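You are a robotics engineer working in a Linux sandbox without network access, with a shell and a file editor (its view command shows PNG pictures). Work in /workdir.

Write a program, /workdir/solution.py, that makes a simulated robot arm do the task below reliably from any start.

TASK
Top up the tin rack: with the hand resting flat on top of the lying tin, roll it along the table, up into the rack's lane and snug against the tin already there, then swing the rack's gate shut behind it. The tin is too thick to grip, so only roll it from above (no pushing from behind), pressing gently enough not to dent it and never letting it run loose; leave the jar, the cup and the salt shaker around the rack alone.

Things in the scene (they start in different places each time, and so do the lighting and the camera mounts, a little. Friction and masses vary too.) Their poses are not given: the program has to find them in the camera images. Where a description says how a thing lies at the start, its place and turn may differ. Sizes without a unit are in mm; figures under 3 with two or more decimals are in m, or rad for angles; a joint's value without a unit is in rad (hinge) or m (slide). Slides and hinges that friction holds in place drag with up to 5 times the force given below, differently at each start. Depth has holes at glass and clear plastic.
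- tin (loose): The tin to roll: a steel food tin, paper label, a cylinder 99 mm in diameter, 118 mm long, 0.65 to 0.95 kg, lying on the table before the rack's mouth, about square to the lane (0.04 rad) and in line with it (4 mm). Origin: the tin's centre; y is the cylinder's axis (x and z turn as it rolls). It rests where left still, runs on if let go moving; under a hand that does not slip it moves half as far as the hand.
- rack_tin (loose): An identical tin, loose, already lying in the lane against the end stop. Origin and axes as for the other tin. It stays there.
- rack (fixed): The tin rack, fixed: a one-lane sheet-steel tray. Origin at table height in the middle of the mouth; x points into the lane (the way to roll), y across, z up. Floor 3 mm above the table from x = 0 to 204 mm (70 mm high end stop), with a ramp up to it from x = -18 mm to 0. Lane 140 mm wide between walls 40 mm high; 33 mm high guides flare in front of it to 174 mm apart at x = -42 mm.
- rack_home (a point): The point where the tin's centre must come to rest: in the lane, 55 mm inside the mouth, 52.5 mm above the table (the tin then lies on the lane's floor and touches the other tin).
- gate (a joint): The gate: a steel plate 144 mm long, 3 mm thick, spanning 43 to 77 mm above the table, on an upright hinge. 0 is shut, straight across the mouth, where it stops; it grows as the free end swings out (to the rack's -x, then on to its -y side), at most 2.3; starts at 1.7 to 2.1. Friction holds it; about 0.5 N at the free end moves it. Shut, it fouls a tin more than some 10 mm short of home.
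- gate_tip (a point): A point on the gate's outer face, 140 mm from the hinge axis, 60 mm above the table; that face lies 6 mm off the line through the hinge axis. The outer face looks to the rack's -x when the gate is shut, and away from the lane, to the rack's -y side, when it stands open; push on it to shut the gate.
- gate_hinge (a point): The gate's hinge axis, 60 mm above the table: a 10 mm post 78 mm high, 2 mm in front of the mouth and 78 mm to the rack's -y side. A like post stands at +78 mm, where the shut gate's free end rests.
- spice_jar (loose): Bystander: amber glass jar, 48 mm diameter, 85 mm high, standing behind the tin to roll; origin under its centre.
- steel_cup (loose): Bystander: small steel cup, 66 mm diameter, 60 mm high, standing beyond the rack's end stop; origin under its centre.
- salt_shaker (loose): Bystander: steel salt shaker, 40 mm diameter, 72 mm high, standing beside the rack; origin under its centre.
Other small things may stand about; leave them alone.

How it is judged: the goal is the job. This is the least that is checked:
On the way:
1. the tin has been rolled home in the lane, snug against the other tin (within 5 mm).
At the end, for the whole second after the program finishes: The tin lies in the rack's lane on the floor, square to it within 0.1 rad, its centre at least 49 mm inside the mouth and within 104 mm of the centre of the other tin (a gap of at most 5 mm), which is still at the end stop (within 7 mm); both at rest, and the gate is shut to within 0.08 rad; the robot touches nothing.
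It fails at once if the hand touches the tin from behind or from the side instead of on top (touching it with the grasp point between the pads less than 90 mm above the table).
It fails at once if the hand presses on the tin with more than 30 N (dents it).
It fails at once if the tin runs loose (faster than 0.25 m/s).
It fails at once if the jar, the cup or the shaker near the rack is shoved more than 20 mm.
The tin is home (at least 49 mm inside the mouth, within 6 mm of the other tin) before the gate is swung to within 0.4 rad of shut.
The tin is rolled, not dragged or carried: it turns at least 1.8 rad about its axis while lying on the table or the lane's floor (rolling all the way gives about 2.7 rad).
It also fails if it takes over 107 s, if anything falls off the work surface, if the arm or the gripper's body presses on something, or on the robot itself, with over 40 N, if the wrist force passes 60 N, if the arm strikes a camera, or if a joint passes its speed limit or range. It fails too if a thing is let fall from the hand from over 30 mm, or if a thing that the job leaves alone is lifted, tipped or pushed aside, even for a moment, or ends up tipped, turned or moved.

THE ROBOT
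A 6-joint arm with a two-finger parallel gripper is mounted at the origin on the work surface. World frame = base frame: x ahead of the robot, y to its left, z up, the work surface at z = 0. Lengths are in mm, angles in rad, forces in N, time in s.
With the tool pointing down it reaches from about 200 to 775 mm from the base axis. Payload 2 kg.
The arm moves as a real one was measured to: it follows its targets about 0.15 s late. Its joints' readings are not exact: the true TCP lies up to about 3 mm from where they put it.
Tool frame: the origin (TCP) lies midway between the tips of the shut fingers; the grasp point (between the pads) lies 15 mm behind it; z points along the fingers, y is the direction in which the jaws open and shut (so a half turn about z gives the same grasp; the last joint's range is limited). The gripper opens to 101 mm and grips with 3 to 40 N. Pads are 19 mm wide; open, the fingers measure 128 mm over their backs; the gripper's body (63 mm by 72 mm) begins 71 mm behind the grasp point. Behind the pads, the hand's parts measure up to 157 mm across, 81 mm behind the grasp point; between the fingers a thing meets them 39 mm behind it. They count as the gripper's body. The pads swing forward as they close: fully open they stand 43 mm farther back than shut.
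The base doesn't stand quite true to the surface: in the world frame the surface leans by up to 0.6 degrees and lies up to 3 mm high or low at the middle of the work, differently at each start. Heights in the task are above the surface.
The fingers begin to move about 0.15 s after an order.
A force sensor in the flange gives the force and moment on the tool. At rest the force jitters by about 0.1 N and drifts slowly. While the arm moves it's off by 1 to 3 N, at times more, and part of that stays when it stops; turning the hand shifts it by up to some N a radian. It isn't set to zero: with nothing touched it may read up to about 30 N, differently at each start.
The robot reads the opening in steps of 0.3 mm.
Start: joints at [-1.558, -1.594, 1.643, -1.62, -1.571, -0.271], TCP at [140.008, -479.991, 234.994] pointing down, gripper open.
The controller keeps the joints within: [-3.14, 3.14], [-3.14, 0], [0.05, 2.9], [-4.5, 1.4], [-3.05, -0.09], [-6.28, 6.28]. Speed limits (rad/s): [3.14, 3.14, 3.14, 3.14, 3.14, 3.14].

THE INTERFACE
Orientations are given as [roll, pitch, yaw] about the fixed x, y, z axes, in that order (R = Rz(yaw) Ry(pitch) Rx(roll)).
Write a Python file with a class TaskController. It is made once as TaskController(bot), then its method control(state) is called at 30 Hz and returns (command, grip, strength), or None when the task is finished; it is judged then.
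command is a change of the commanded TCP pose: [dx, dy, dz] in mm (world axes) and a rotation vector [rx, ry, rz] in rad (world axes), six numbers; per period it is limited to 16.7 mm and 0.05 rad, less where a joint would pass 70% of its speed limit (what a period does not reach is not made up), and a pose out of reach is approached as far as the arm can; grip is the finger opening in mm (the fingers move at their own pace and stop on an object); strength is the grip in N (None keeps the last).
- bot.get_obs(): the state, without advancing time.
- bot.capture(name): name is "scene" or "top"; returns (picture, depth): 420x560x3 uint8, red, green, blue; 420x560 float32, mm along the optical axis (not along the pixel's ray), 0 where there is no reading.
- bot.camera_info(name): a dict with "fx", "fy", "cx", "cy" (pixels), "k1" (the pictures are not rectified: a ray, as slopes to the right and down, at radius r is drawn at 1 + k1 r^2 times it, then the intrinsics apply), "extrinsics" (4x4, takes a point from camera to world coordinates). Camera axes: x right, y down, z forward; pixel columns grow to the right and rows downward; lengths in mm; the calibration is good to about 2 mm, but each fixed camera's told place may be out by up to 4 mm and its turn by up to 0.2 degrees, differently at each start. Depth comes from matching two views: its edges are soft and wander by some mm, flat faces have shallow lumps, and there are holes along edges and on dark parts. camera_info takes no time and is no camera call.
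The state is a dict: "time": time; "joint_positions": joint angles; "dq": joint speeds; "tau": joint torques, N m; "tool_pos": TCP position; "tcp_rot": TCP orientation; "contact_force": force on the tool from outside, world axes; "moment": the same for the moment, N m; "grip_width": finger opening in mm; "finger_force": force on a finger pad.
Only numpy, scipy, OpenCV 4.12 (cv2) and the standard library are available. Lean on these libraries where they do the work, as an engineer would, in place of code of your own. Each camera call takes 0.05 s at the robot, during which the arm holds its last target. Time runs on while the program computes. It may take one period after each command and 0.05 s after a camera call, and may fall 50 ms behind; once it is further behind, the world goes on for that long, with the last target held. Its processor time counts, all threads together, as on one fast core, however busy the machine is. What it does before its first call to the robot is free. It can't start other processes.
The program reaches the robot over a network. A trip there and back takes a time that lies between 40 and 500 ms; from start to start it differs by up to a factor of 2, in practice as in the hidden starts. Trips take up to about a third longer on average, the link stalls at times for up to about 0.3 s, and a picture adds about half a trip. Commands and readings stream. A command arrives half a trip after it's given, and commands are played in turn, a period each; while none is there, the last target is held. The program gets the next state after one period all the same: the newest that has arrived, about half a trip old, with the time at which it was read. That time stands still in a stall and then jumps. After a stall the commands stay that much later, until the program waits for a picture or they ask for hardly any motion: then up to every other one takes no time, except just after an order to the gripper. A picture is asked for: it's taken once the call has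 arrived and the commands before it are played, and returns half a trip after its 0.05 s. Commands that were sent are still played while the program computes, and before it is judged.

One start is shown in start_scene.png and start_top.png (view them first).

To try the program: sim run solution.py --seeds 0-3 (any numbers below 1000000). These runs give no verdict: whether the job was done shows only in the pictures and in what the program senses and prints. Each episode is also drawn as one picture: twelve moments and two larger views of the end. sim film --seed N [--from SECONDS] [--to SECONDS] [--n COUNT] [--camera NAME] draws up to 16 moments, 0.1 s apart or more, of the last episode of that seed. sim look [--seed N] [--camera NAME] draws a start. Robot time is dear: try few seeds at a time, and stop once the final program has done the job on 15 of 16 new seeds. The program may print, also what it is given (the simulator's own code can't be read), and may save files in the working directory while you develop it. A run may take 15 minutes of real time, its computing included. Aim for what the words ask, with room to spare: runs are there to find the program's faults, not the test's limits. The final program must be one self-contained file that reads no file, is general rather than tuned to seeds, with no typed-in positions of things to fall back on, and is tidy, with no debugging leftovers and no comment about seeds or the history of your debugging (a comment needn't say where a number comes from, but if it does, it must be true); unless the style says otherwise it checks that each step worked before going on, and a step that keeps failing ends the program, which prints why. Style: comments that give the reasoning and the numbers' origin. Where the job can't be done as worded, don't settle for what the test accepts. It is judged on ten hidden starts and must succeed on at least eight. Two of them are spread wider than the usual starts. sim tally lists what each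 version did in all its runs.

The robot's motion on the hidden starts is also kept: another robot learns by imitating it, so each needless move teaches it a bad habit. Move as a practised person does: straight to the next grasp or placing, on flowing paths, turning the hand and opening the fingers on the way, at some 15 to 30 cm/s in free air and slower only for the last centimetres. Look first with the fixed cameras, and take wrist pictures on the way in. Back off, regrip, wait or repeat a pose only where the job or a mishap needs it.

View /workdir/start_scene.png

View /workdir/start_top.png

```bash
cd /workdir; ls -la; sim --help; sim run --help; sim film --help; sim look --help; python3 -c "import matplotlib; print('mpl')"; nproc
```

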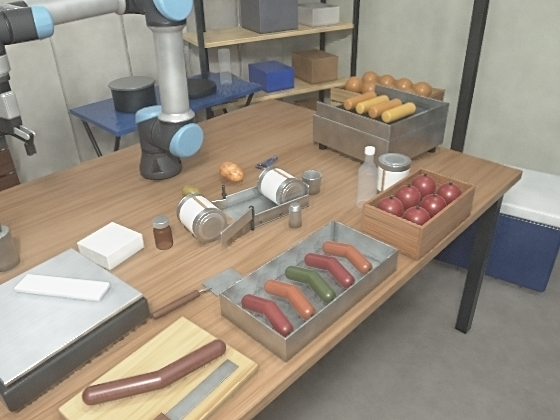

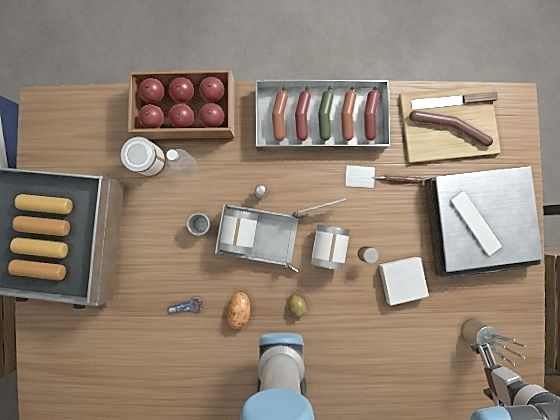

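```text
total 680
drwxr-xr-x  3 agent agent   4096 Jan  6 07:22 .
drwxr-xr-x 23 root  root    4096 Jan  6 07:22 ..
drwxr-xr-x  2 agent agent   4096 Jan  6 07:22 pics
-rw-r--r--  1 agent agent 337782 Jan  1  1970 start_scene.png
-rw-r--r--  1 agent agent 343602 Jan  1  1970 start_top.png
usage: sim [-h] {run,look,film,tally} ...

positional arguments:
  {run,look,film,tally}

options:
  -h, --help            show this help message and exit
usage: sim run [-h] [--seeds SEEDS] [--film] program

positional arguments:
  program

options:
  -h, --help     show this help message and exit
  --seeds SEEDS
  --film
usage: sim film [-h] [--seed SEED] [--from START] [--to STOP] [--n N]
                [--camera CAMERA]

options:
  -h, --help       show this help message and exit
  --seed SEED
  --from START
  --to STOP
  --n N
  --camera CAMERA
usage: sim look [-h] [--seed SEED] [--camera CAMERA]

options:
  -h, --help       show this help message and exit
  --seed SEED
  --camera CAMERA
4
Traceback (most recent call last):
  File "<string>", line 1, in <module>
    import matplotlib; print('mpl')
    ^^^^^^^^^^^^^^^^^
ModuleNotFoundError: No module named 'matplotlib'
```

```bash
cd /workdir; mkdir -p data; cat > grab.py <<'E'
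import numpy as np, pickle, time, os
class TaskController:
    def __init__(s, bot):
        s.bot=bot
        d={'obs':bot.get_obs()}
        for n in ('top','scene'):
            d[n+'_info']=bot.camera_info(n)
            d[n]=[]
            for i in range(2):
                d[n].append(bot.capture(n)); print(n,bot.get_obs()['time'])
        k=len(os.listdir('data'))
        pickle.dump(d,open('data/g%d_%d.pkl'%(k,int(d['top_info']['extrinsics'][0][3]*100)),'wb'))
        print(d['obs'],d['top_info'],d['scene_info'])
    def control(s,st): return None
E
sim run grab.py --seeds 0-5; ls data pics
```

```text
seed 0: ran (2.33 s)
  peaks (forces smoothed over 0.04 s; joint_speed as a share of its limit): {'wrist_N': 0.03, 'joint_speed': 0.0}
  printed:
    top 0.1833
    top 0.4583
    scene 0.7167
    scene 0.9667
    {'time': 0.0, 'joint_positions': array([-1.558332, -1.593912,  1.64346 , -1.620288, -1.5708  , -0.27138 ]), 'dq': array([ 1.05051984e-03, -7.43451460e-04, -2.90950983e-03, -4.29139315e-04,
           -2.41352385e-03, -6.02206043e-05]), 'tau': array([-7.72021253e-02, -2.11328248e+01, -2.25442004e+01, -2.42656678e+00,
           -3.30040932e-03,  2.55600504e-03]), 'tool_pos': array([ 139.99198831, -479.96926906,  234.96895707]), 'tcp_rot': array([-3.14158109e+00,  5.52499843e-05, -1.28695200e+00]), 'contact_force': array([  4.99616714,   9.53935335, -15.97437966]), 'moment': array([ 0.3282023 , -0.0180523 ,  0.09298067]), 'finger_force': 0.0, 'grip_width': 100.76400000000001} {'fx': 391.5612941363847, 'fy': 391.5612941363847, 'cx': 277.5125632137936, 'cy': 210.12858269363417, 'k1': -0.07751908455049661, 'extrinsics': array([[-5.93371597e-03, -9.97729210e-01,  6.70910879e-02,
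             4.77854349e+02],
           [-9.99977162e-01,  6.13737991e-03,  2.82992507e-03,
             1.42551485e+00],
           [-3.23526240e-03, -6.70727637e-02, -9.97742841e-01,
             1.20555966e+03],
           [ 0.00000000e+00,  0.00000000e+00,  0.00000000e+00,
             1.00000000e+00]])} {'fx': 477.6336154283719, 'fy': 477.6336154283719, 'cx': 277.3549879479651, 'cy': 205.56277111678497, 'k1': -0.03980699688561045, 'extrinsics': array([[ 7.07541220e-01,  3.66650698e-01, -6.04113142e-01,
             1.37205295e+03],
           [ 7.06647506e-01, -3.59960280e-01,  6.09161637e-01,
            -8.15280887e+02],
           [ 5.89280351e-03, -8.57902012e-01, -5.13779537e-01,
             7.67037371e+02],
           [ 0.00000000e+00,  0.00000000e+00,  0.00000000e+00,
             1.00000000e+00]])}
seed 1: ran (2.18 s)
  peaks (forces smoothed over 0.04 s; joint_speed as a share of its limit): {'wrist_N': 0.03, 'joint_speed': 0.0}
  printed:
    top 0.1583
    top 0.3917
    scene 0.6167
    scene 0.8167
    {'time': 0.0, 'joint_positions': array([-1.558296, -1.593888,  1.643412, -1.620324, -1.570788, -0.271284]), 'dq': array([-5.28775949e-04,  4.42673218e-04, -2.21407459e-03, -5.53073481e-05,
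            2.60818881e-03,  1.52716298e-03]), 'tau': array([ 1.97309042e-01, -2.13907392e+01, -2.25250617e+01, -2.41578810e+00,
            1.74416366e-02,  5.53771296e-03]), 'tool_pos': array([ 140.01365218, -479.99484972,  234.98458864]), 'tcp_rot': array([-3.14158562e+00, -5.77018764e-06, -1.28701200e+00]), 'contact_force': array([ 1.40308502, -9.13926162, -4.12042715]), 'moment': array([ 0.03374892, -0.00013648,  0.02774161]), 'finger_force': 0.0, 'grip_width': 100.76400000000001} {'fx': 391.5612941363847, 'fy': 391.5612941363847, 'cx': 277.5125632137936, 'cy': 210.12858269363417, 'k1': -0.07751908455049661, 'extrinsics': array([[-2.02210219e-02, -9.97429553e-01,  6.87415203e-02,
             4.72768672e+02],
           [-9.99795511e-01,  2.01881108e-02, -1.17350660e-03,
             1.86255411e+01],
           [-2.17271257e-04, -6.87511929e-02, -9.97633814e-01,
             1.22611621e+03],
           [ 0.00000000e+00,  0.00000000e+00,  0.00000000e+00,
             1.00000000e+00]])} {'fx': 477.6336154283719, 'fy': 477.6336154283719, 'cx': 277.3549879479651, 'cy': 205.56277111678497, 'k1': -0.03980699688561045, 'extrinsics': array([[ 7.16579516e-01,  3.40806132e-01, -6.08576189e-01,
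             1.37988022e+03],
           [ 6.97504306e-01, -3.48572912e-01,  6.26086789e-01,
            -8.32597483e+02],
           [ 1.24104254e-03, -8.73125481e-01, -4.87493953e-01,
             7.26129207e+02],
           [ 0.00000000e+00,  0.00000000e+00,  0.00000000e+00,
             1.00000000e+00]])}
seed 2: ran (2.67 s)
  peaks (forces smoothed over 0.04 s; joint_speed as a share of its limit): {'wrist_N': 0.03, 'joint_speed': 0.0}
  printed:
    top 0.2667
    top 0.6
    scene 0.9583
    scene 1.2667
    {'time': 0.0, 'joint_positions': array([-1.558248, -1.593888,  1.643424, -1.620288, -1.570824, -0.27126 ]), 'dq': array([-0.00026579, -0.00070448,  0.00130578,  0.00065482,  0.00144356,
           -0.00170304]), 'tau': array([-1.41399329e-01, -2.10893467e+01, -2.25476928e+01, -2.42911373e+00,
           -6.22749592e-03, -4.20190927e-03]), 'tool_pos': array([ 140.02448303, -479.97203959,  234.97509086]), 'tcp_rot': array([ 3.14157787e+00,  5.01208564e-05, -1.28698800e+00]), 'contact_force': array([ -0.37411625,  -3.44553273, -13.7207879 ]), 'moment': array([ 0.06662934, -0.2077891 ,  0.05189563]), 'finger_force': 0.0, 'grip_width': 100.76400000000001} {'fx': 391.5612941363847, 'fy': 391.5612941363847, 'cx': 277.5125632137936, 'cy': 210.12858269363417, 'k1': -0.07751908455049661, 'extrinsics': array([[ 1.48864252e-02, -9.97186726e-01,  7.34644683e-02,
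             4.70128872e+02],
           [-9.99702219e-01, -1.62642145e-02, -1.81920125e-02,
             2.73429590e+01],
           [ 1.93356753e-02, -7.31717779e-02, -9.97131898e-01,
             1.22803267e+03],
           [ 0.00000000e+00,  0.00000000e+00,  0.00000000e+00,
             1.00000000e+00]])} {'fx': 477.6336154283719, 'fy': 477.6336154283719, 'cx': 277.3549879479651, 'cy': 205.56277111678497, 'k1': -0.03980699688561045, 'extrinsics': array([[ 7.06482108e-01,  3.52922762e-01, -6.13456237e-01,
             1.39053609e+03],
           [ 7.07548373e-01, -3.71894121e-01,  6.00891057e-01,
            -8.11687395e+02],
           [-1.60726368e-02, -8.58568743e-01, -5.12446469e-01,
             7.52030620e+02],
           [ 0.00000000e+00,  0.00000000e+00,  0.00000000e+00,
             1.00000000e+00]])}
seed 3: ran (2.28 s)
  peaks (forces smoothed over 0.04 s; joint_speed as a share of its limit): {'wrist_N': 0.03, 'joint_speed': 0.0}
  printed:
    top 0.1833
    top 0.4333
    scene 0.6917
    scene 0.925
    {'time': 0.0, 'joint_positions': array([-1.558284, -1.593888,  1.6434  , -1.6203  , -1.57074 , -0.271296]), 'dq': array([-1.38703622e-03,  1.04392733e-03, -8.09455108e-05,  1.40613820e-03,
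           -1.91238439e-03, -9.81434580e-04]), 'tau': array([-2.52824836e-01, -2.12719403e+01, -2.25374973e+01, -2.41531032e+00,
           -1.74225574e-02, -8.69027791e-04]), 'tool_pos': array([ 140.03537155, -479.9892004 ,  234.98808741]), 'tcp_rot': array([-3.14153616e+00, -7.07223170e-06, -1.28698800e+00]), 'contact_force': array([4.51634486, 0.02061662, 0.49750844]), 'moment': array([-0.01216936, -0.05646121,  0.04395459]), 'finger_force': 0.0, 'grip_width': 100.76400000000001} {'fx': 391.5612941363847, 'fy': 391.5612941363847, 'cx': 277.5125632137936, 'cy': 210.12858269363417, 'k1': -0.07751908455049661, 'extrinsics': array([[ 2.34563567e-02, -9.98360275e-01,  5.22164754e-02,
             4.73359827e+02],
           [-9.99642220e-01, -2.27508313e-02,  1.40652600e-02,
             1.54062836e+01],
           [-1.28542286e-02, -5.25277131e-02, -9.98536734e-01,
             1.22695975e+03],
           [ 0.00000000e+00,  0.00000000e+00,  0.00000000e+00,
             1.00000000e+00]])} {'fx': 477.6336154283719, 'fy': 477.6336154283719, 'cx': 277.3549879479651, 'cy': 205.56277111678497, 'k1': -0.03980699688561045, 'extrinsics': array([[ 7.05521237e-01,  3.70410310e-01, -6.04182080e-01,
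             1.38290030e+03],
           [ 7.08678515e-01, -3.64161377e-01,  6.04285739e-01,
            -8.24531519e+02],
           [ 3.81388938e-03, -8.54507281e-01, -5.19425413e-01,
             7.61564183e+02],
           [ 0.00000000e+00,  0.00000000e+00,  0.00000000e+00,
             1.00000000e+00]])}
seed 4: ran (2.73 s)
  peaks (forces smoothed over 0.04 s; joint_speed as a share of its limit): {'wrist_N': 0.04, 'joint_speed': 0.0}
  printed:
    top 0.2667
    top 0.6
    scene 0.9167
    scene 1.275
    {'time': 0.0, 'joint_positions': array([-1.558284, -1.593888,  1.643424, -1.620264, -1.570788, -0.271308]), 'dq': array([-4.53404215e-05,  6.40052580e-04, -1.31152101e-03, -6.10435126e-04,
           -1.82245825e-03,  6.30117519e-04]), 'tau': array([ 1.61772283e-01, -2.14547679e+01, -2.25259152e+01, -2.41188725e+00,
            1.78618729e-03, -3.27091490e-03]), 'tool_pos': array([ 140.01910875, -479.96892651,  234.97269119]), 'tcp_rot': array([-3.14156632e+00,  6.35959689e-05, -1.28697600e+00]), 'contact_force': array([-11.2841405 ,  -0.97905695,  -3.39300725]), 'moment': array([-0.05155541,  0.30990334,  0.09899688]), 'finger_force': 0.0, 'grip_width': 100.76400000000001} {'fx': 391.5612941363847, 'fy': 391.5612941363847, 'cx': 277.5125632137936, 'cy': 210.12858269363417, 'k1': -0.07751908455049661, 'extrinsics': array([[ 1.32906573e-02, -9.97101433e-01,  7.49138908e-02,
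             4.70499706e+02],
           [-9.99826160e-01, -1.22723489e-02,  1.40370519e-02,
             7.31447774e+00],
           [-1.30769952e-02, -7.50874294e-02, -9.97091205e-01,
             1.23332870e+03],
           [ 0.00000000e+00,  0.00000000e+00,  0.00000000e+00,
             1.00000000e+00]])} {'fx': 477.6336154283719, 'fy': 477.6336154283719, 'cx': 277.3549879479651, 'cy': 205.56277111678497, 'k1': -0.03980699688561045, 'extrinsics': array([[ 7.00455442e-01,  3.45323434e-01, -6.24590986e-01,
             1.39266751e+03],
           [ 7.13532793e-01, -3.57561919e-01,  6.02511766e-01,
            -7.95321827e+02],
           [-1.52685196e-02, -8.67698796e-01, -4.96855786e-01,
             7.55401646e+02],
           [ 0.00000000e+00,  0.00000000e+00,  0.00000000e+00,
             1.00000000e+00]])}
seed 5: ran (2.63 s)
  peaks (forces smoothed over 0.04 s; joint_speed as a share of its limit): {'wrist_N': 0.02, 'joint_speed': 0.0}
  printed:
    top 0.4167
    top 0.6917
    scene 0.9667
    scene 1.25
    {'time': 0.0, 'joint_positions': array([-1.558284, -1.593924,  1.643412, -1.620348, -1.570776, -0.271344]), 'dq': array([ 0.00044648,  0.00234957, -0.00108801, -0.00157494,  0.00026714,
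           -0.00018905]), 'tau': array([-1.27686177e-01, -2.10330048e+01, -2.25596861e+01, -2.42691597e+00,
           -9.69882541e-03,  2.75072698e-03]), 'tool_pos': array([ 140.02348147, -479.99853107,  235.00433054]), 'tcp_rot': array([-3.14159014e+00, -6.67916203e-05, -1.28694000e+00]), 'contact_force': array([  2.15659141, -11.21060878,  -2.20153553]), 'moment': array([-0.77300522, -0.08194494, -0.35104954]), 'finger_force': 0.0, 'grip_width': 100.76400000000001} {'fx': 391.5612941363847, 'fy': 391.5612941363847, 'cx': 277.5125632137936, 'cy': 210.12858269363417, 'k1': -0.07751908455049661, 'extrinsics': array([[-1.48582451e-02, -9.97990527e-01,  6.15965900e-02,
             4.71753838e+02],
           [-9.99848494e-01,  1.42707552e-02, -9.96671228e-03,
             1.99959555e+01],
           [ 9.06765459e-03, -6.17353455e-02, -9.98051364e-01,
             1.21615123e+03],
           [ 0.00000000e+00,  0.00000000e+00,  0.00000000e+00,
             1.00000000e+00]])} {'fx': 477.6336154283719, 'fy': 477.6336154283719, 'cx': 277.3549879479651, 'cy': 205.56277111678497, 'k1': -0.03980699688561045, 'extrinsics': array([[ 7.08515408e-01,  3.67672447e-01, -6.02347813e-01,
             1.37743144e+03],
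           [ 7.05281075e-01, -3.39682640e-01,  6.22249394e-01,
            -8.30925930e+02],
           [ 2.41768622e-02, -8.65697797e-01, -4.99982803e-01,
             7.47546895e+02],
           [ 0.00000000e+00,  0.00000000e+00,  0.00000000e+00,
             1.00000000e+00]])}
6 run
data:
g0_47276.pkl
g1_47785.pkl
g2_47335.pkl
g3_47012.pkl
g4_47175.pkl
g5_47049.pkl

pics:
```

```bash
cd /workdir; cat > v.py <<'E'
import numpy as np, pickle, cv2, glob
def cloud(D,I):
    v,u=np.mgrid[:420,:560].astype(float)
    x=(u-I['cx'])/I['fx']; y=(v-I['cy'])/I['fy']; a,b=x,y
    for _ in range(8):
        f=1+I['k1']*(a*a+b*b); a,b=x/f,y/f
    E=np.array(I['extrinsics'])
    return np.dstack([a*D,b*D,D])@E[:3,:3].T+E[:3,3]
if __name__=='__main__':
  for cam,box in (('top',(170,160,410,320)),('scene',(130,130,370,290))):
    rows=[]
    for f in sorted(glob.glob('data/g*.pkl')):
        d=pickle.load(open(f,'rb')); im,D=d[cam][0]; P=cloud(D,d[cam+'_info'])
        z=cv2.applyColorMap(np.clip((P[...,2]+10)*2.2,0,255).astype(np.uint8),cv2.COLORMAP_TURBO); z[D==0]=0
        c=lambda a:cv2.resize(a[box[1]:box[3],box[0]:box[2]],None,fx=3,fy=3,interpolation=cv2.INTER_NEAREST)
        rows.append(np.hstack([c(im[...,::-1]),c(z)]))
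    cv2.imwrite(cam+'A.png',np.vstack(rows[:3])); cv2.imwrite(cam+'B.png',np.vstack(rows[3:6]))
E
python3 v.py
```

View /workdir/topA.png

View /workdir/topB.png

View /workdir/sceneA.png

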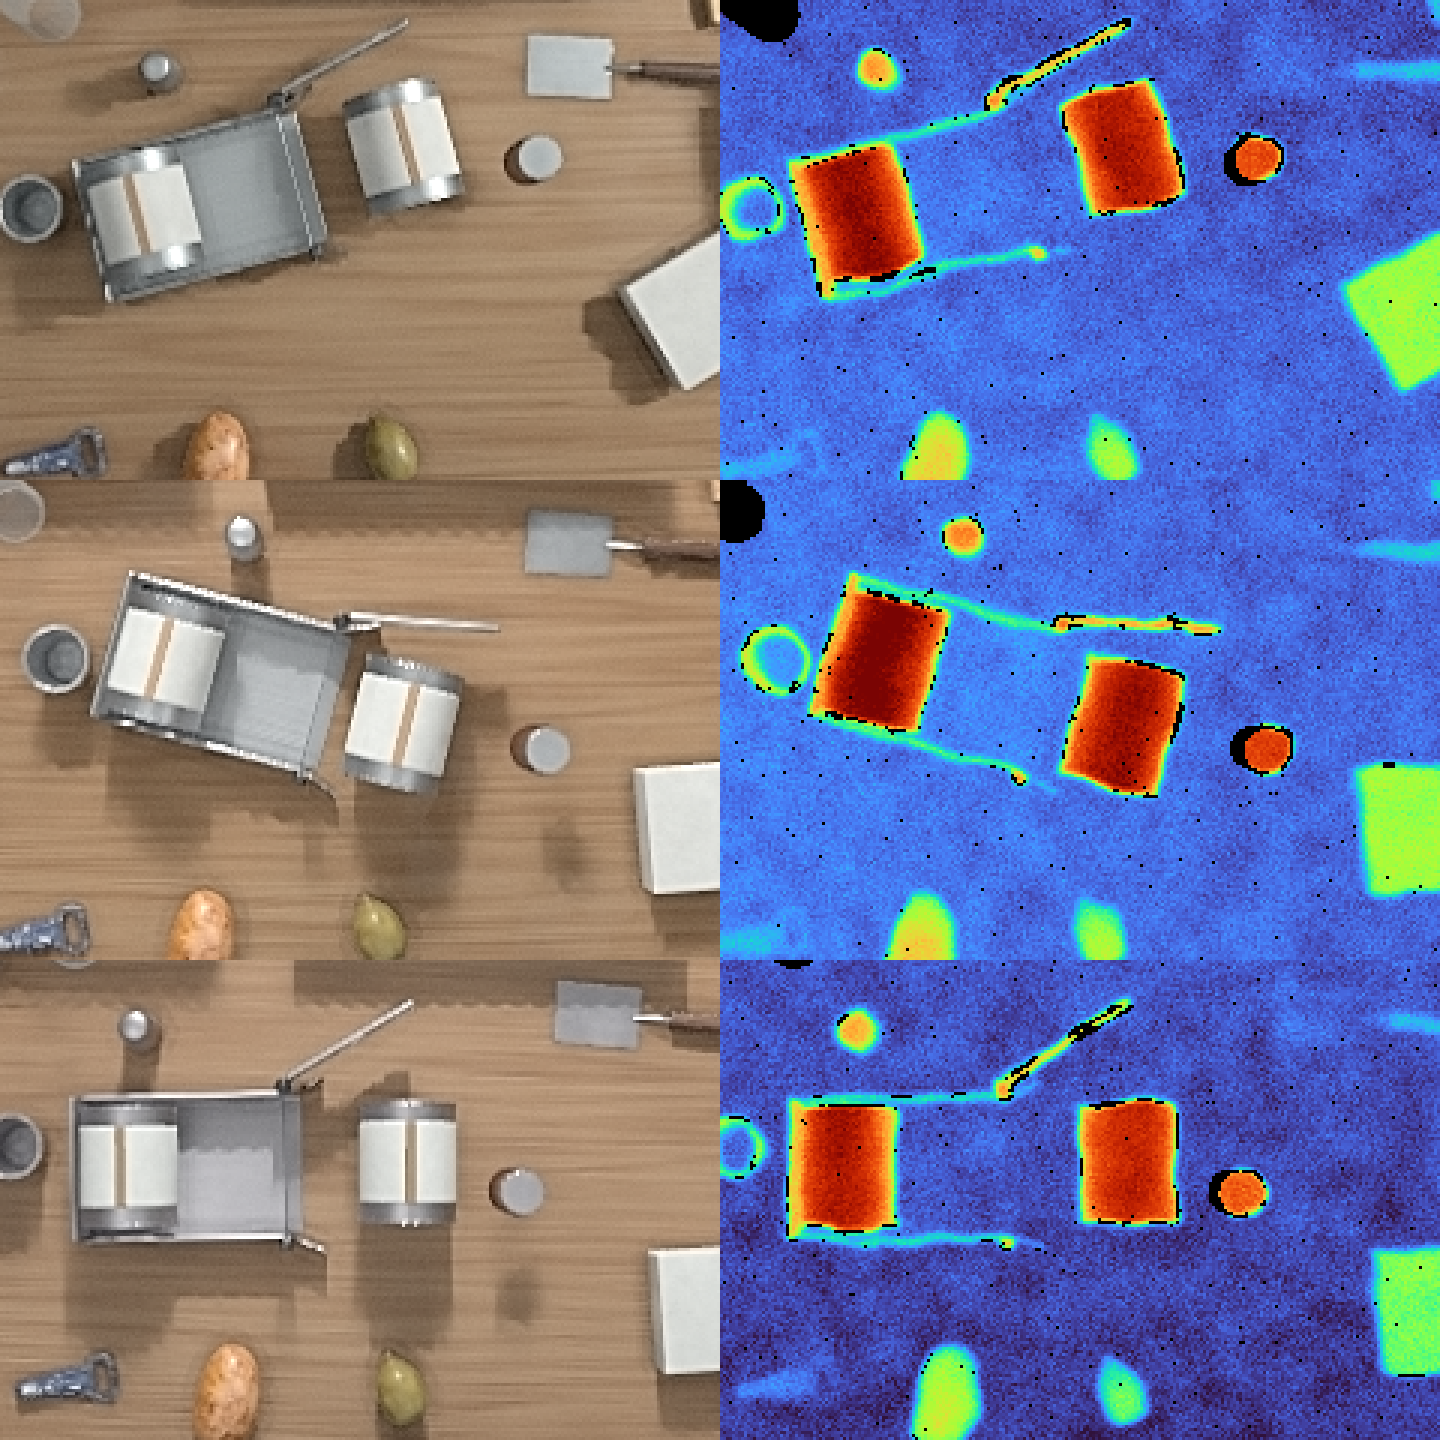

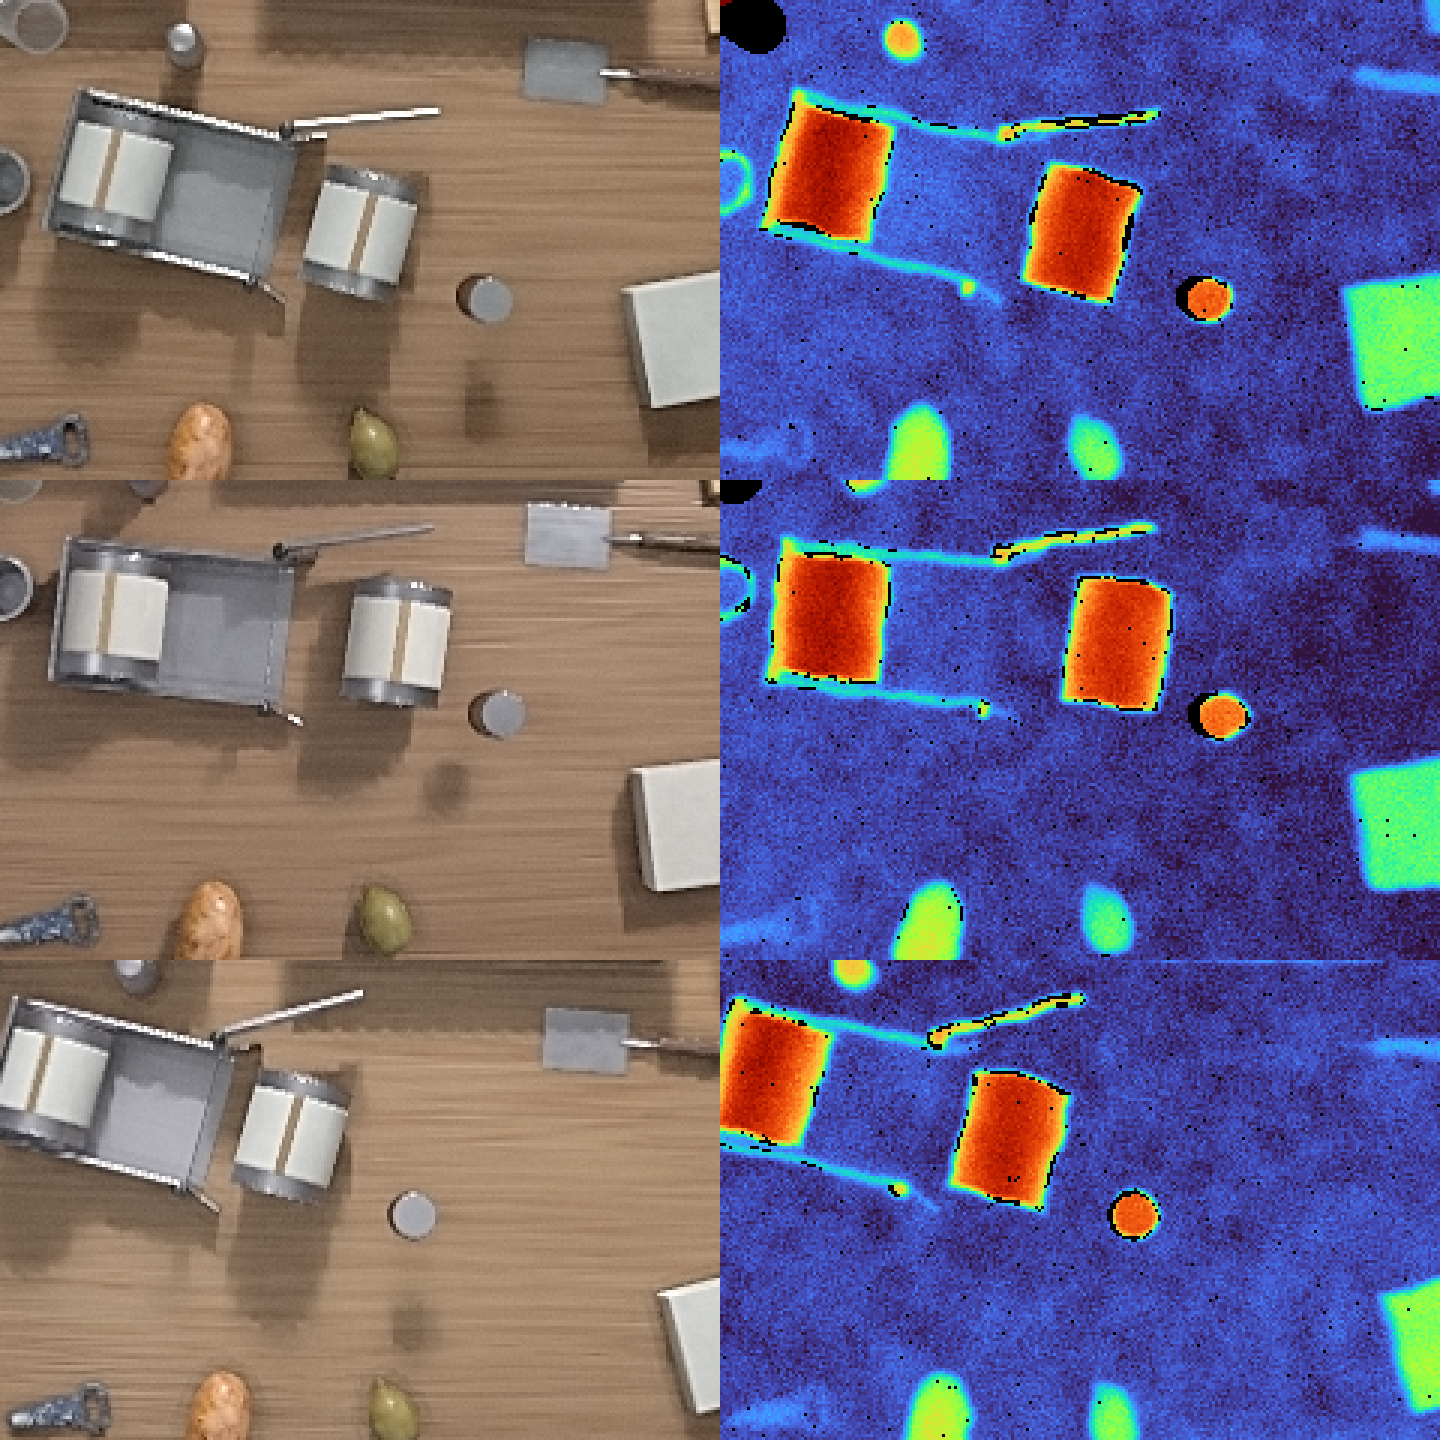

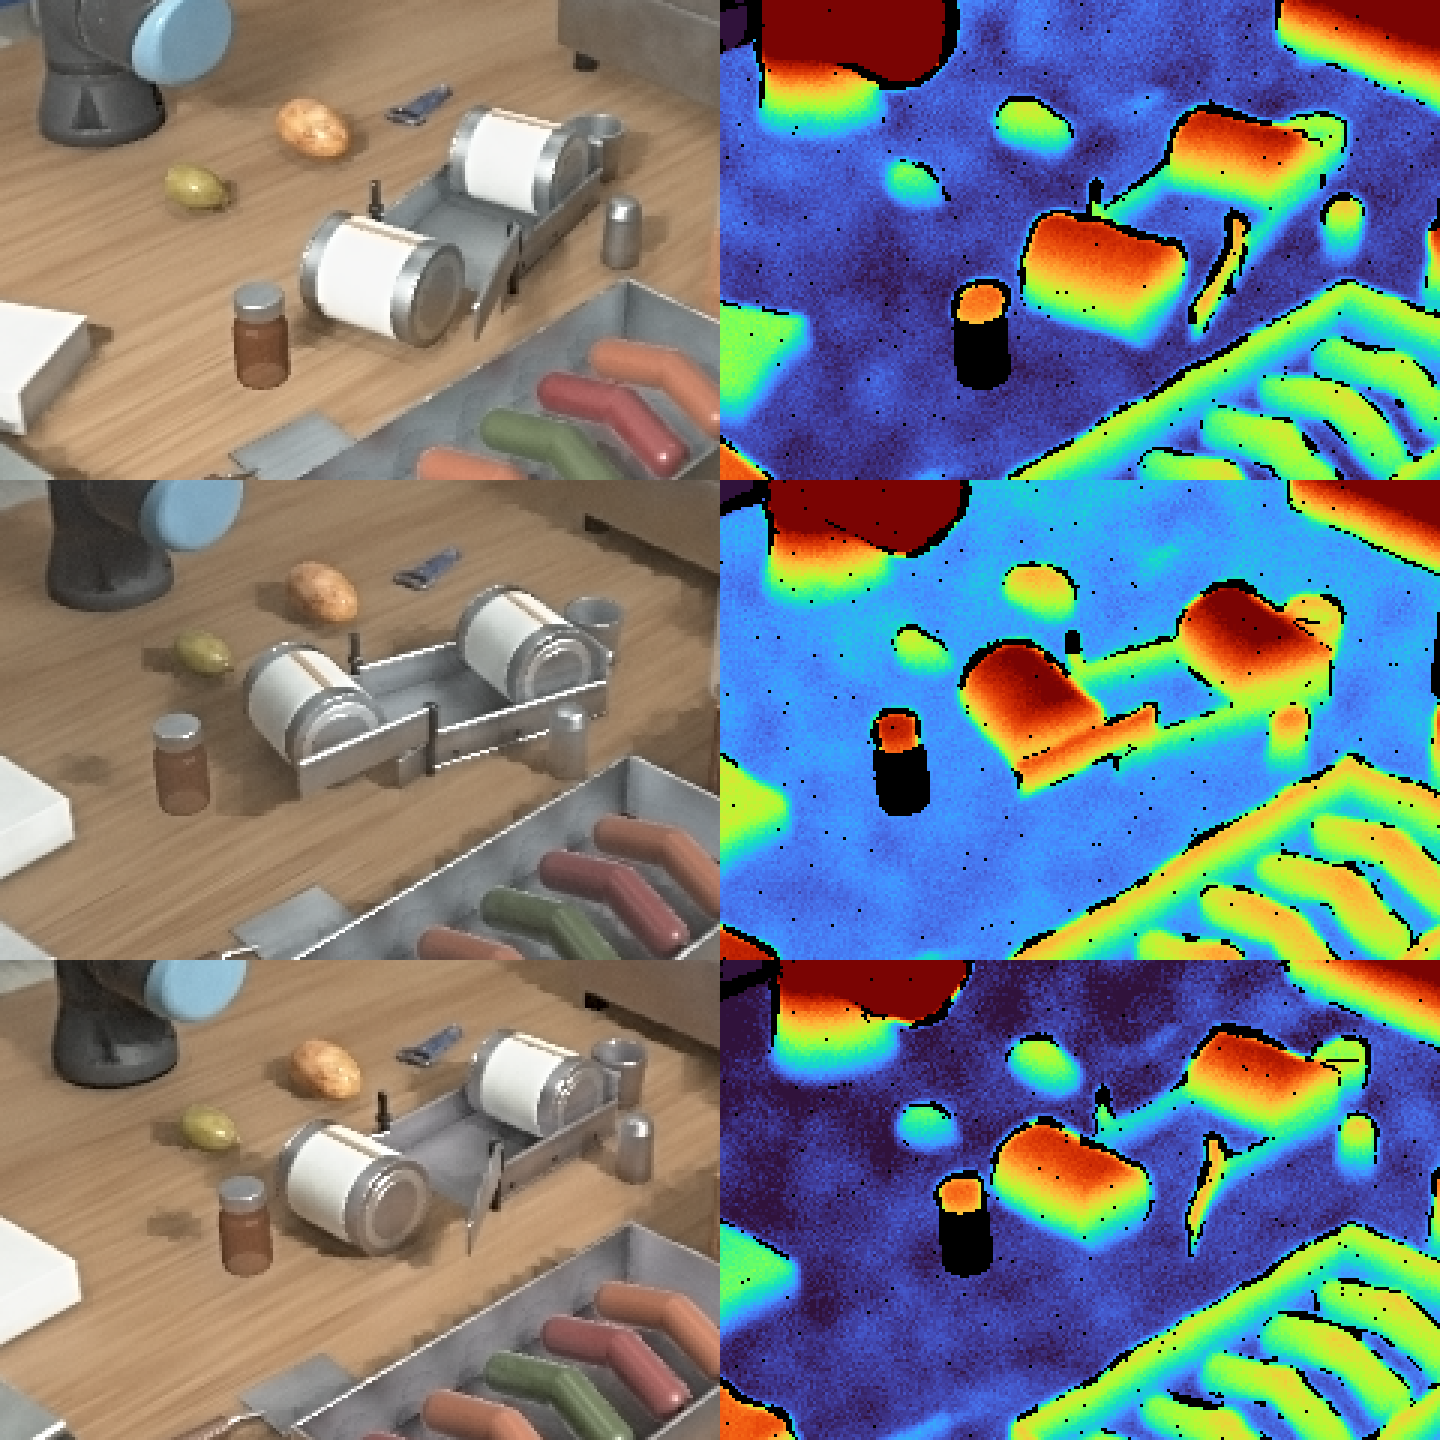

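```bash
cd /workdir; cat > kin.py <<'E'
import numpy as np
from scipy.spatial.transform import Rotation as Ro
d=[162.5,0,0,133.3,99.7,99.6];a=[0,-425,-392.2,0,0,0];al=[np.pi/2,0,0,np.pi/2,-np.pi/2,0]
def frames(q,L=233.7):
    T=np.diag([-1.,-1,1,1]);out=[]
    for i in range(6):
        c,s,ca,sa=np.cos(q[i]),np.sin(q[i]),np.cos(al[i]),np.sin(al[i])
        T=T@np.array([[c,-s*ca,s*sa,a[i]*c],[s,c*ca,-c*sa,a[i]*s],[0,sa,ca,d[i]],[0,0,0,1]]);out.append(T)
    M=np.eye(4);M[2,3]=L;out.append(T@M);return out
q0=np.array([-1.558332, -1.593912,  1.64346 , -1.620288, -1.5708  , -0.27138 ])
if __name__=='__main__':
    T=frames(q0)[-1];print(T[:3,3],Ro.from_matrix(T[:3,:3]).as_euler('xyz'))
E
python3 kin.py
cat > hand.py <<'E'
import numpy as np, pickle
from scipy.spatial.transform import Rotation as Ro
class TaskController:
    def __init__(s, bot):
        s.bot=bot; o=bot.get_obs(); s.p=o['tool_pos'].copy(); s.R=Ro.from_euler('xyz',o['tcp_rot']); s.g=s.run(); s.grip=0; s.out=[]
    def move(s,p,R,T):
        n=int(T*30); p0=s.p; rv=(R*s.R.inv()).as_rotvec(); w=np.diff((1-np.cos(np.linspace(0,np.pi,n+1)))/2)
        for k in w: yield np.r_[(p-p0)*k,rv*k]
        s.p=p; s.R=R
        for i in range(25): yield np.zeros(6)
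    def snap(s):
        s.out.append((s.st,[s.bot.capture('top') for i in range(3)],s.bot.capture('scene'),s.bot.camera_info('top'),s.bot.camera_info('scene')));print(s.st['joint_positions'],s.st['tool_pos'],s.st['tcp_rot'],s.st['contact_force'],s.st['grip_width'])
    def run(s):
        z=np.array([-.3,1,0]);z/=np.linalg.norm(z);x=np.array([0,0,-1.]);R=Ro.from_matrix(np.c_[x,np.cross(z,x),z])
        p=np.array([450.,-100,680])
        yield from s.move(p,R,4); s.snap()
        s.grip=40
        yield from s.move(p,R,.3); s.snap()
        s.grip=0
        yield from s.move(p,R*Ro.from_rotvec([0,0,np.pi/2]),2); s.snap()
        pickle.dump(s.out,open('hand.pkl','wb'))
    def control(s,st):
        s.st=st; c=next(s.g,None)
        return None if c is None else (c,s.grip,20)
E
sim run hand.py --seeds 0; ls pics
```

```text
[ 139.29079409 -479.87776729  234.65606842] [ 3.14153740e+00  1.15602547e-05 -2.85774833e+00]
seed 0: stopped at 2.68 s: the arm or the gripper's body pressed on something with over 40 N (2.68 s)
  peaks (forces smoothed over 0.04 s; joint_speed as a share of its limit): {'wrist_N': 48.73, 'joint_speed': 0.63}
seed 0 drawn, picture: /workdir/pics/film_7_0.png
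1 run
film_7_0.png
```

View /workdir/pics/film_7_0.png

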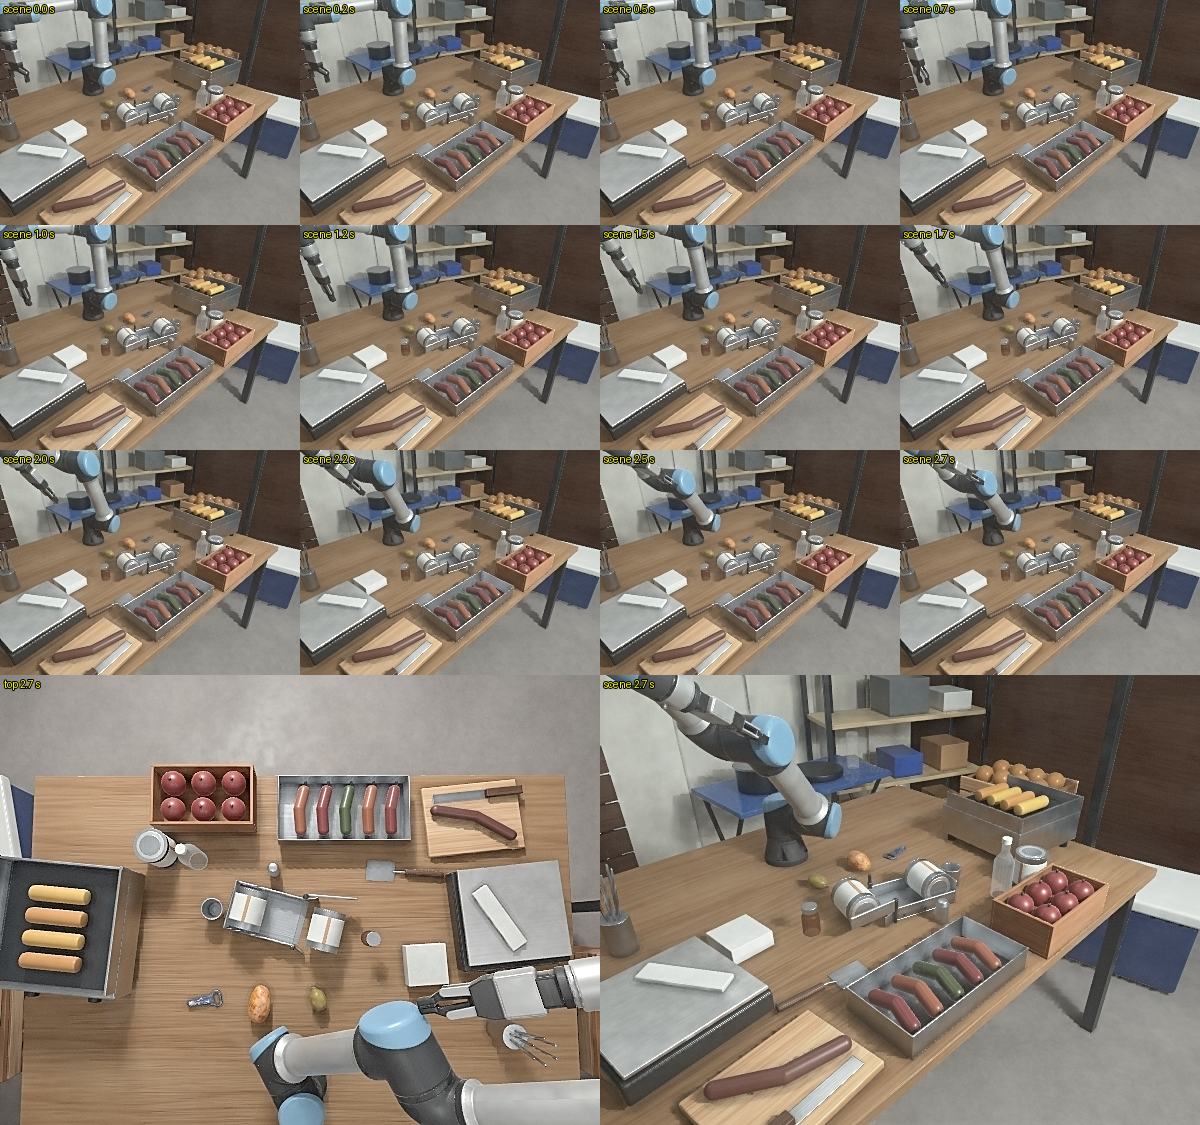

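```bash
cd /workdir; cat >> kin.py <<'E'
RZ=Ro.from_rotvec([0,0,np.pi/2]).as_matrix()
def ik(p,R,q):
    q=q.copy()
    for _ in range(40):
        F=frames(q);T=F[-1]
        e=np.r_[p-T[:3,3],300*Ro.from_matrix(R@(T[:3,:3]@RZ).T).as_rotvec()]
        if np.abs(e).max()<1e-3:break
        A=[np.eye(4)]+F[:5]
        J=np.array([np.r_[np.cross(f[:3,2],T[:3,3]-f[:3,3]),300*f[:3,2]] for f in A]).T
        dq=np.linalg.solve(J.T@J+4*np.eye(6),J.T@e);q+=dq*min(1,.3/np.abs(dq).max())
    return q
def follow(p0,R0,p1,R1,q,n=20,show=5):
    rv=(R1*R0.inv()).as_rotvec()
    for i in range(1,n+1):
        t=i/n;q=ik(p0+(p1-p0)*t,(Ro.from_rotvec(rv*t)*R0).as_matrix(),q)
        if i%show==0: F=frames(q);print(q.round(2),[f[:3,3].round().tolist() for f in F[1:]])
    return q
p0=np.array([140,-480,235.]);R0=Ro.from_euler('xyz',[np.pi,0,-1.287])
E
python3 -c "
from kin import *
z=np.array([.8,.6,0]);x=np.array([0,0,1.]);
for s in (1,-1):
  R=Ro.from_matrix(np.c_[s*x,np.cross(z,s*x),z]);print((R*R0.inv()).magnitude())
  follow(p0,R0,np.array([620,-60,720.]),R,q0)
for yaw in (-.3,0,.3):
  z=np.array([-np.sin(yaw)*.98,np.cos(yaw)*.98,-.2]);y=np.array([np.cos(yaw),np.sin(yaw),0]);R=Ro.from_matrix(np.c_[np.cross(y,z),y,z]);print(yaw,(R*R0.inv()).magnitude())
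  q=follow(p0,R0,np.array([420,-80,110.]),R,q0);follow(np.array([420,-80,110.]),R,np.array([420,-80,110.])+z*[250,250,0],R,q,show=10)
"
```

```text
2.3131158106673406
[-1.61 -1.89  1.66 -1.39 -1.13  2.45] [[6.0, 132.0, 567.0], [-11.0, -250.0, 653.0], [122.0, -256.0, 653.0], [118.0, -356.0, 657.0], [161.0, -361.0, 567.0], [260.0, -375.0, 356.0]]
[-1.6  -2.    1.59 -1.05 -0.7   1.99] [[5.0, 175.0, 550.0], [-5.0, -186.0, 704.0], [128.0, -189.0, 704.0], [126.0, -288.0, 692.0], [202.0, -283.0, 628.0], [380.0, -270.0, 477.0]]
[-1.34 -1.93  1.49 -0.85 -0.32  1.6 ] [[-34.0, 144.0, 561.0], [47.0, -202.0, 728.0], [177.0, -172.0, 728.0], [199.0, -265.0, 701.0], [289.0, -235.0, 670.0], [500.0, -165.0, 599.0]]
[-0.94 -1.3   0.62  0.68 -0.02  0.  ] [[67.0, -92.0, 572.0], [245.0, -338.0, 820.0], [353.0, -260.0, 820.0], [353.0, -260.0, 720.0], [433.0, -200.0, 720.0], [620.0, -60.0, 720.0]]
1.900751941630709
[-1.43 -1.45  1.17 -0.93 -1.35 -3.09] [[7.0, -49.0, 585.0], [58.0, -421.0, 696.0], [190.0, -403.0, 696.0], [203.0, -496.0, 662.0], [220.0, -460.0, 570.0], [260.0, -375.0, 356.0]]
[-1.34 -1.35  0.85 -0.43 -1.02 -2.88] [[22.0, -92.0, 577.0], [100.0, -427.0, 765.0], [230.0, -397.0, 765.0], [249.0, -475.0, 705.0], [288.0, -413.0, 637.0], [380.0, -270.0, 477.0]]
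[-1.21 -1.37  0.79 -0.1  -0.6  -2.75] [[30.0, -80.0, 579.0], [146.0, -386.0, 794.0], [271.0, -339.0, 794.0], [293.0, -398.0, 717.0], [355.0, -328.0, 681.0], [500.0, -165.0, 599.0]]
[-0.94 -1.3   0.62  0.68 -0.02 -3.14] [[67.0, -92.0, 572.0], [245.0, -338.0, 820.0], [353.0, -260.0, 820.0], [353.0, -260.0, 720.0], [433.0, -200.0, 720.0], [620.0, -60.0, 720.0]]
-0.3 2.6920110259694856
[-1.71 -1.78  1.92 -1.54 -1.17  2.16] [[12.0, 86.0, 579.0], [-43.0, -299.0, 524.0], [89.0, -318.0, 524.0], [75.0, -415.0, 506.0], [115.0, -404.0, 416.0], [210.0, -380.0, 204.0]]
[-1.73 -1.72  2.05 -1.29 -0.97  1.41] [[10.0, 61.0, 583.0], [-50.0, -304.0, 454.0], [81.0, -326.0, 454.0], [68.0, -406.0, 397.0], [131.0, -368.0, 330.0], [280.0, -280.0, 172.0]]
[-1.52 -1.45  2.07 -1.14 -0.9   0.75] [[2.0, -49.0, 585.0], [18.0, -370.0, 359.0], [151.0, -364.0, 359.0], [153.0, -414.0, 273.0], [212.0, -344.0, 234.0], [350.0, -180.0, 141.0]]
[-1.15 -1.13  1.9  -1.04 -0.86  0.18] [[75.0, -167.0, 546.0], [191.0, -423.0, 273.0], [313.0, -368.0, 273.0], [323.0, -392.0, 177.0], [352.0, -299.0, 157.0], [420.0, -80.0, 110.0]]
[-0.95 -1.24  2.08 -1.17 -0.68  0.26] [[81.0, -114.0, 564.0], [233.0, -326.0, 271.0], [341.0, -249.0, 271.0], [360.0, -275.0, 177.0], [389.0, -182.0, 157.0], [456.0, 37.0, 110.0]]
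[-0.7  -1.3   2.2  -1.38 -0.44  0.44] [[88.0, -73.0, 572.0], [275.0, -230.0, 265.0], [360.0, -128.0, 265.0], [396.0, -158.0, 177.0], [425.0, -65.0, 157.0], [492.0, 154.0, 110.0]]
0 2.922065031122433
[-1.7  -1.71  1.85 -1.46 -1.19  2.1 ] [[8.0, 57.0, 584.0], [-44.0, -328.0, 528.0], [89.0, -346.0, 528.0], [76.0, -441.0, 503.0], [116.0, -423.0, 413.0], [210.0, -380.0, 204.0]]
[-1.66 -1.57  1.92 -1.19 -1.03  1.35] [[-0.0, -1.0, 587.0], [-34.0, -368.0, 452.0], [99.0, -380.0, 452.0], [92.0, -454.0, 386.0], [148.0, -402.0, 322.0], [280.0, -280.0, 172.0]]
[-1.4  -1.28  1.87 -1.03 -1.    0.7 ] [[21.0, -121.0, 570.0], [77.0, -442.0, 351.0], [208.0, -419.0, 351.0], [216.0, -461.0, 261.0], [256.0, -377.0, 225.0], [350.0, -180.0, 141.0]]
[-1.   -0.98  1.64 -0.9  -1.01  0.13] [[128.0, -199.0, 515.0], [295.0, -459.0, 274.0], [407.0, -387.0, 274.0], [420.0, -407.0, 177.0], [420.0, -309.0, 157.0], [420.0, -80.0, 110.0]]
[-0.86 -1.13  1.9  -1.03 -0.88  0.17] [[119.0, -138.0, 546.0], [302.0, -351.0, 273.0], [403.0, -264.0, 273.0], [420.0, -284.0, 177.0], [420.0, -186.0, 157.0], [420.0, 43.0, 110.0]]
[-0.67 -1.24  2.08 -1.16 -0.69  0.25] [[108.0, -85.0, 564.0], [313.0, -247.0, 271.0], [396.0, -142.0, 271.0], [420.0, -162.0, 177.0], [420.0, -64.0, 157.0], [420.0, 165.0, 110.0]]
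0.3 3.1290416063501287
[-1.06 -1.5   1.66 -1.47 -1.99 -2.24] [[14.0, -25.0, 587.0], [203.0, -363.0, 524.0], [319.0, -299.0, 524.0], [366.0, -383.0, 498.0], [319.0, -382.0, 410.0], [210.0, -380.0, 204.0]]
[-0.82 -1.11  1.35 -0.94 -1.93 -1.2 ] [[128.0, -139.0, 543.0], [387.0, -418.0, 450.0], [485.0, -328.0, 450.0], [529.0, -375.0, 373.0], [454.0, -346.0, 313.0], [280.0, -280.0, 173.0]]
[-0.8  -0.83  1.17 -0.67 -1.59 -0.5 ] [[200.0, -207.0, 475.0], [456.0, -472.0, 342.0], [552.0, -380.0, 342.0], [574.0, -403.0, 248.0], [507.0, -336.0, 216.0], [350.0, -180.0, 141.0]]
[-0.86 -0.85  1.41 -0.78 -1.17  0.09] [[184.0, -212.0, 482.0], [402.0, -463.0, 274.0], [502.0, -376.0, 274.0], [517.0, -392.0, 177.0], [488.0, -299.0, 157.0], [420.0, -80.0, 110.0]]
[-0.76 -1.04  1.74 -0.94 -1.07  0.11] [[156.0, -149.0, 528.0], [372.0, -356.0, 274.0], [464.0, -259.0, 274.0], [480.0, -275.0, 177.0], [451.0, -182.0, 157.0], [384.0, 37.0, 110.0]]
[-0.63 -1.19  2.   -1.06 -0.94  0.15] [[127.0, -92.0, 557.0], [346.0, -251.0, 273.0], [424.0, -143.0, 273.0], [444.0, -158.0, 177.0], [415.0, -65.0, 157.0], [348.0, 154.0, 110.0]]
```

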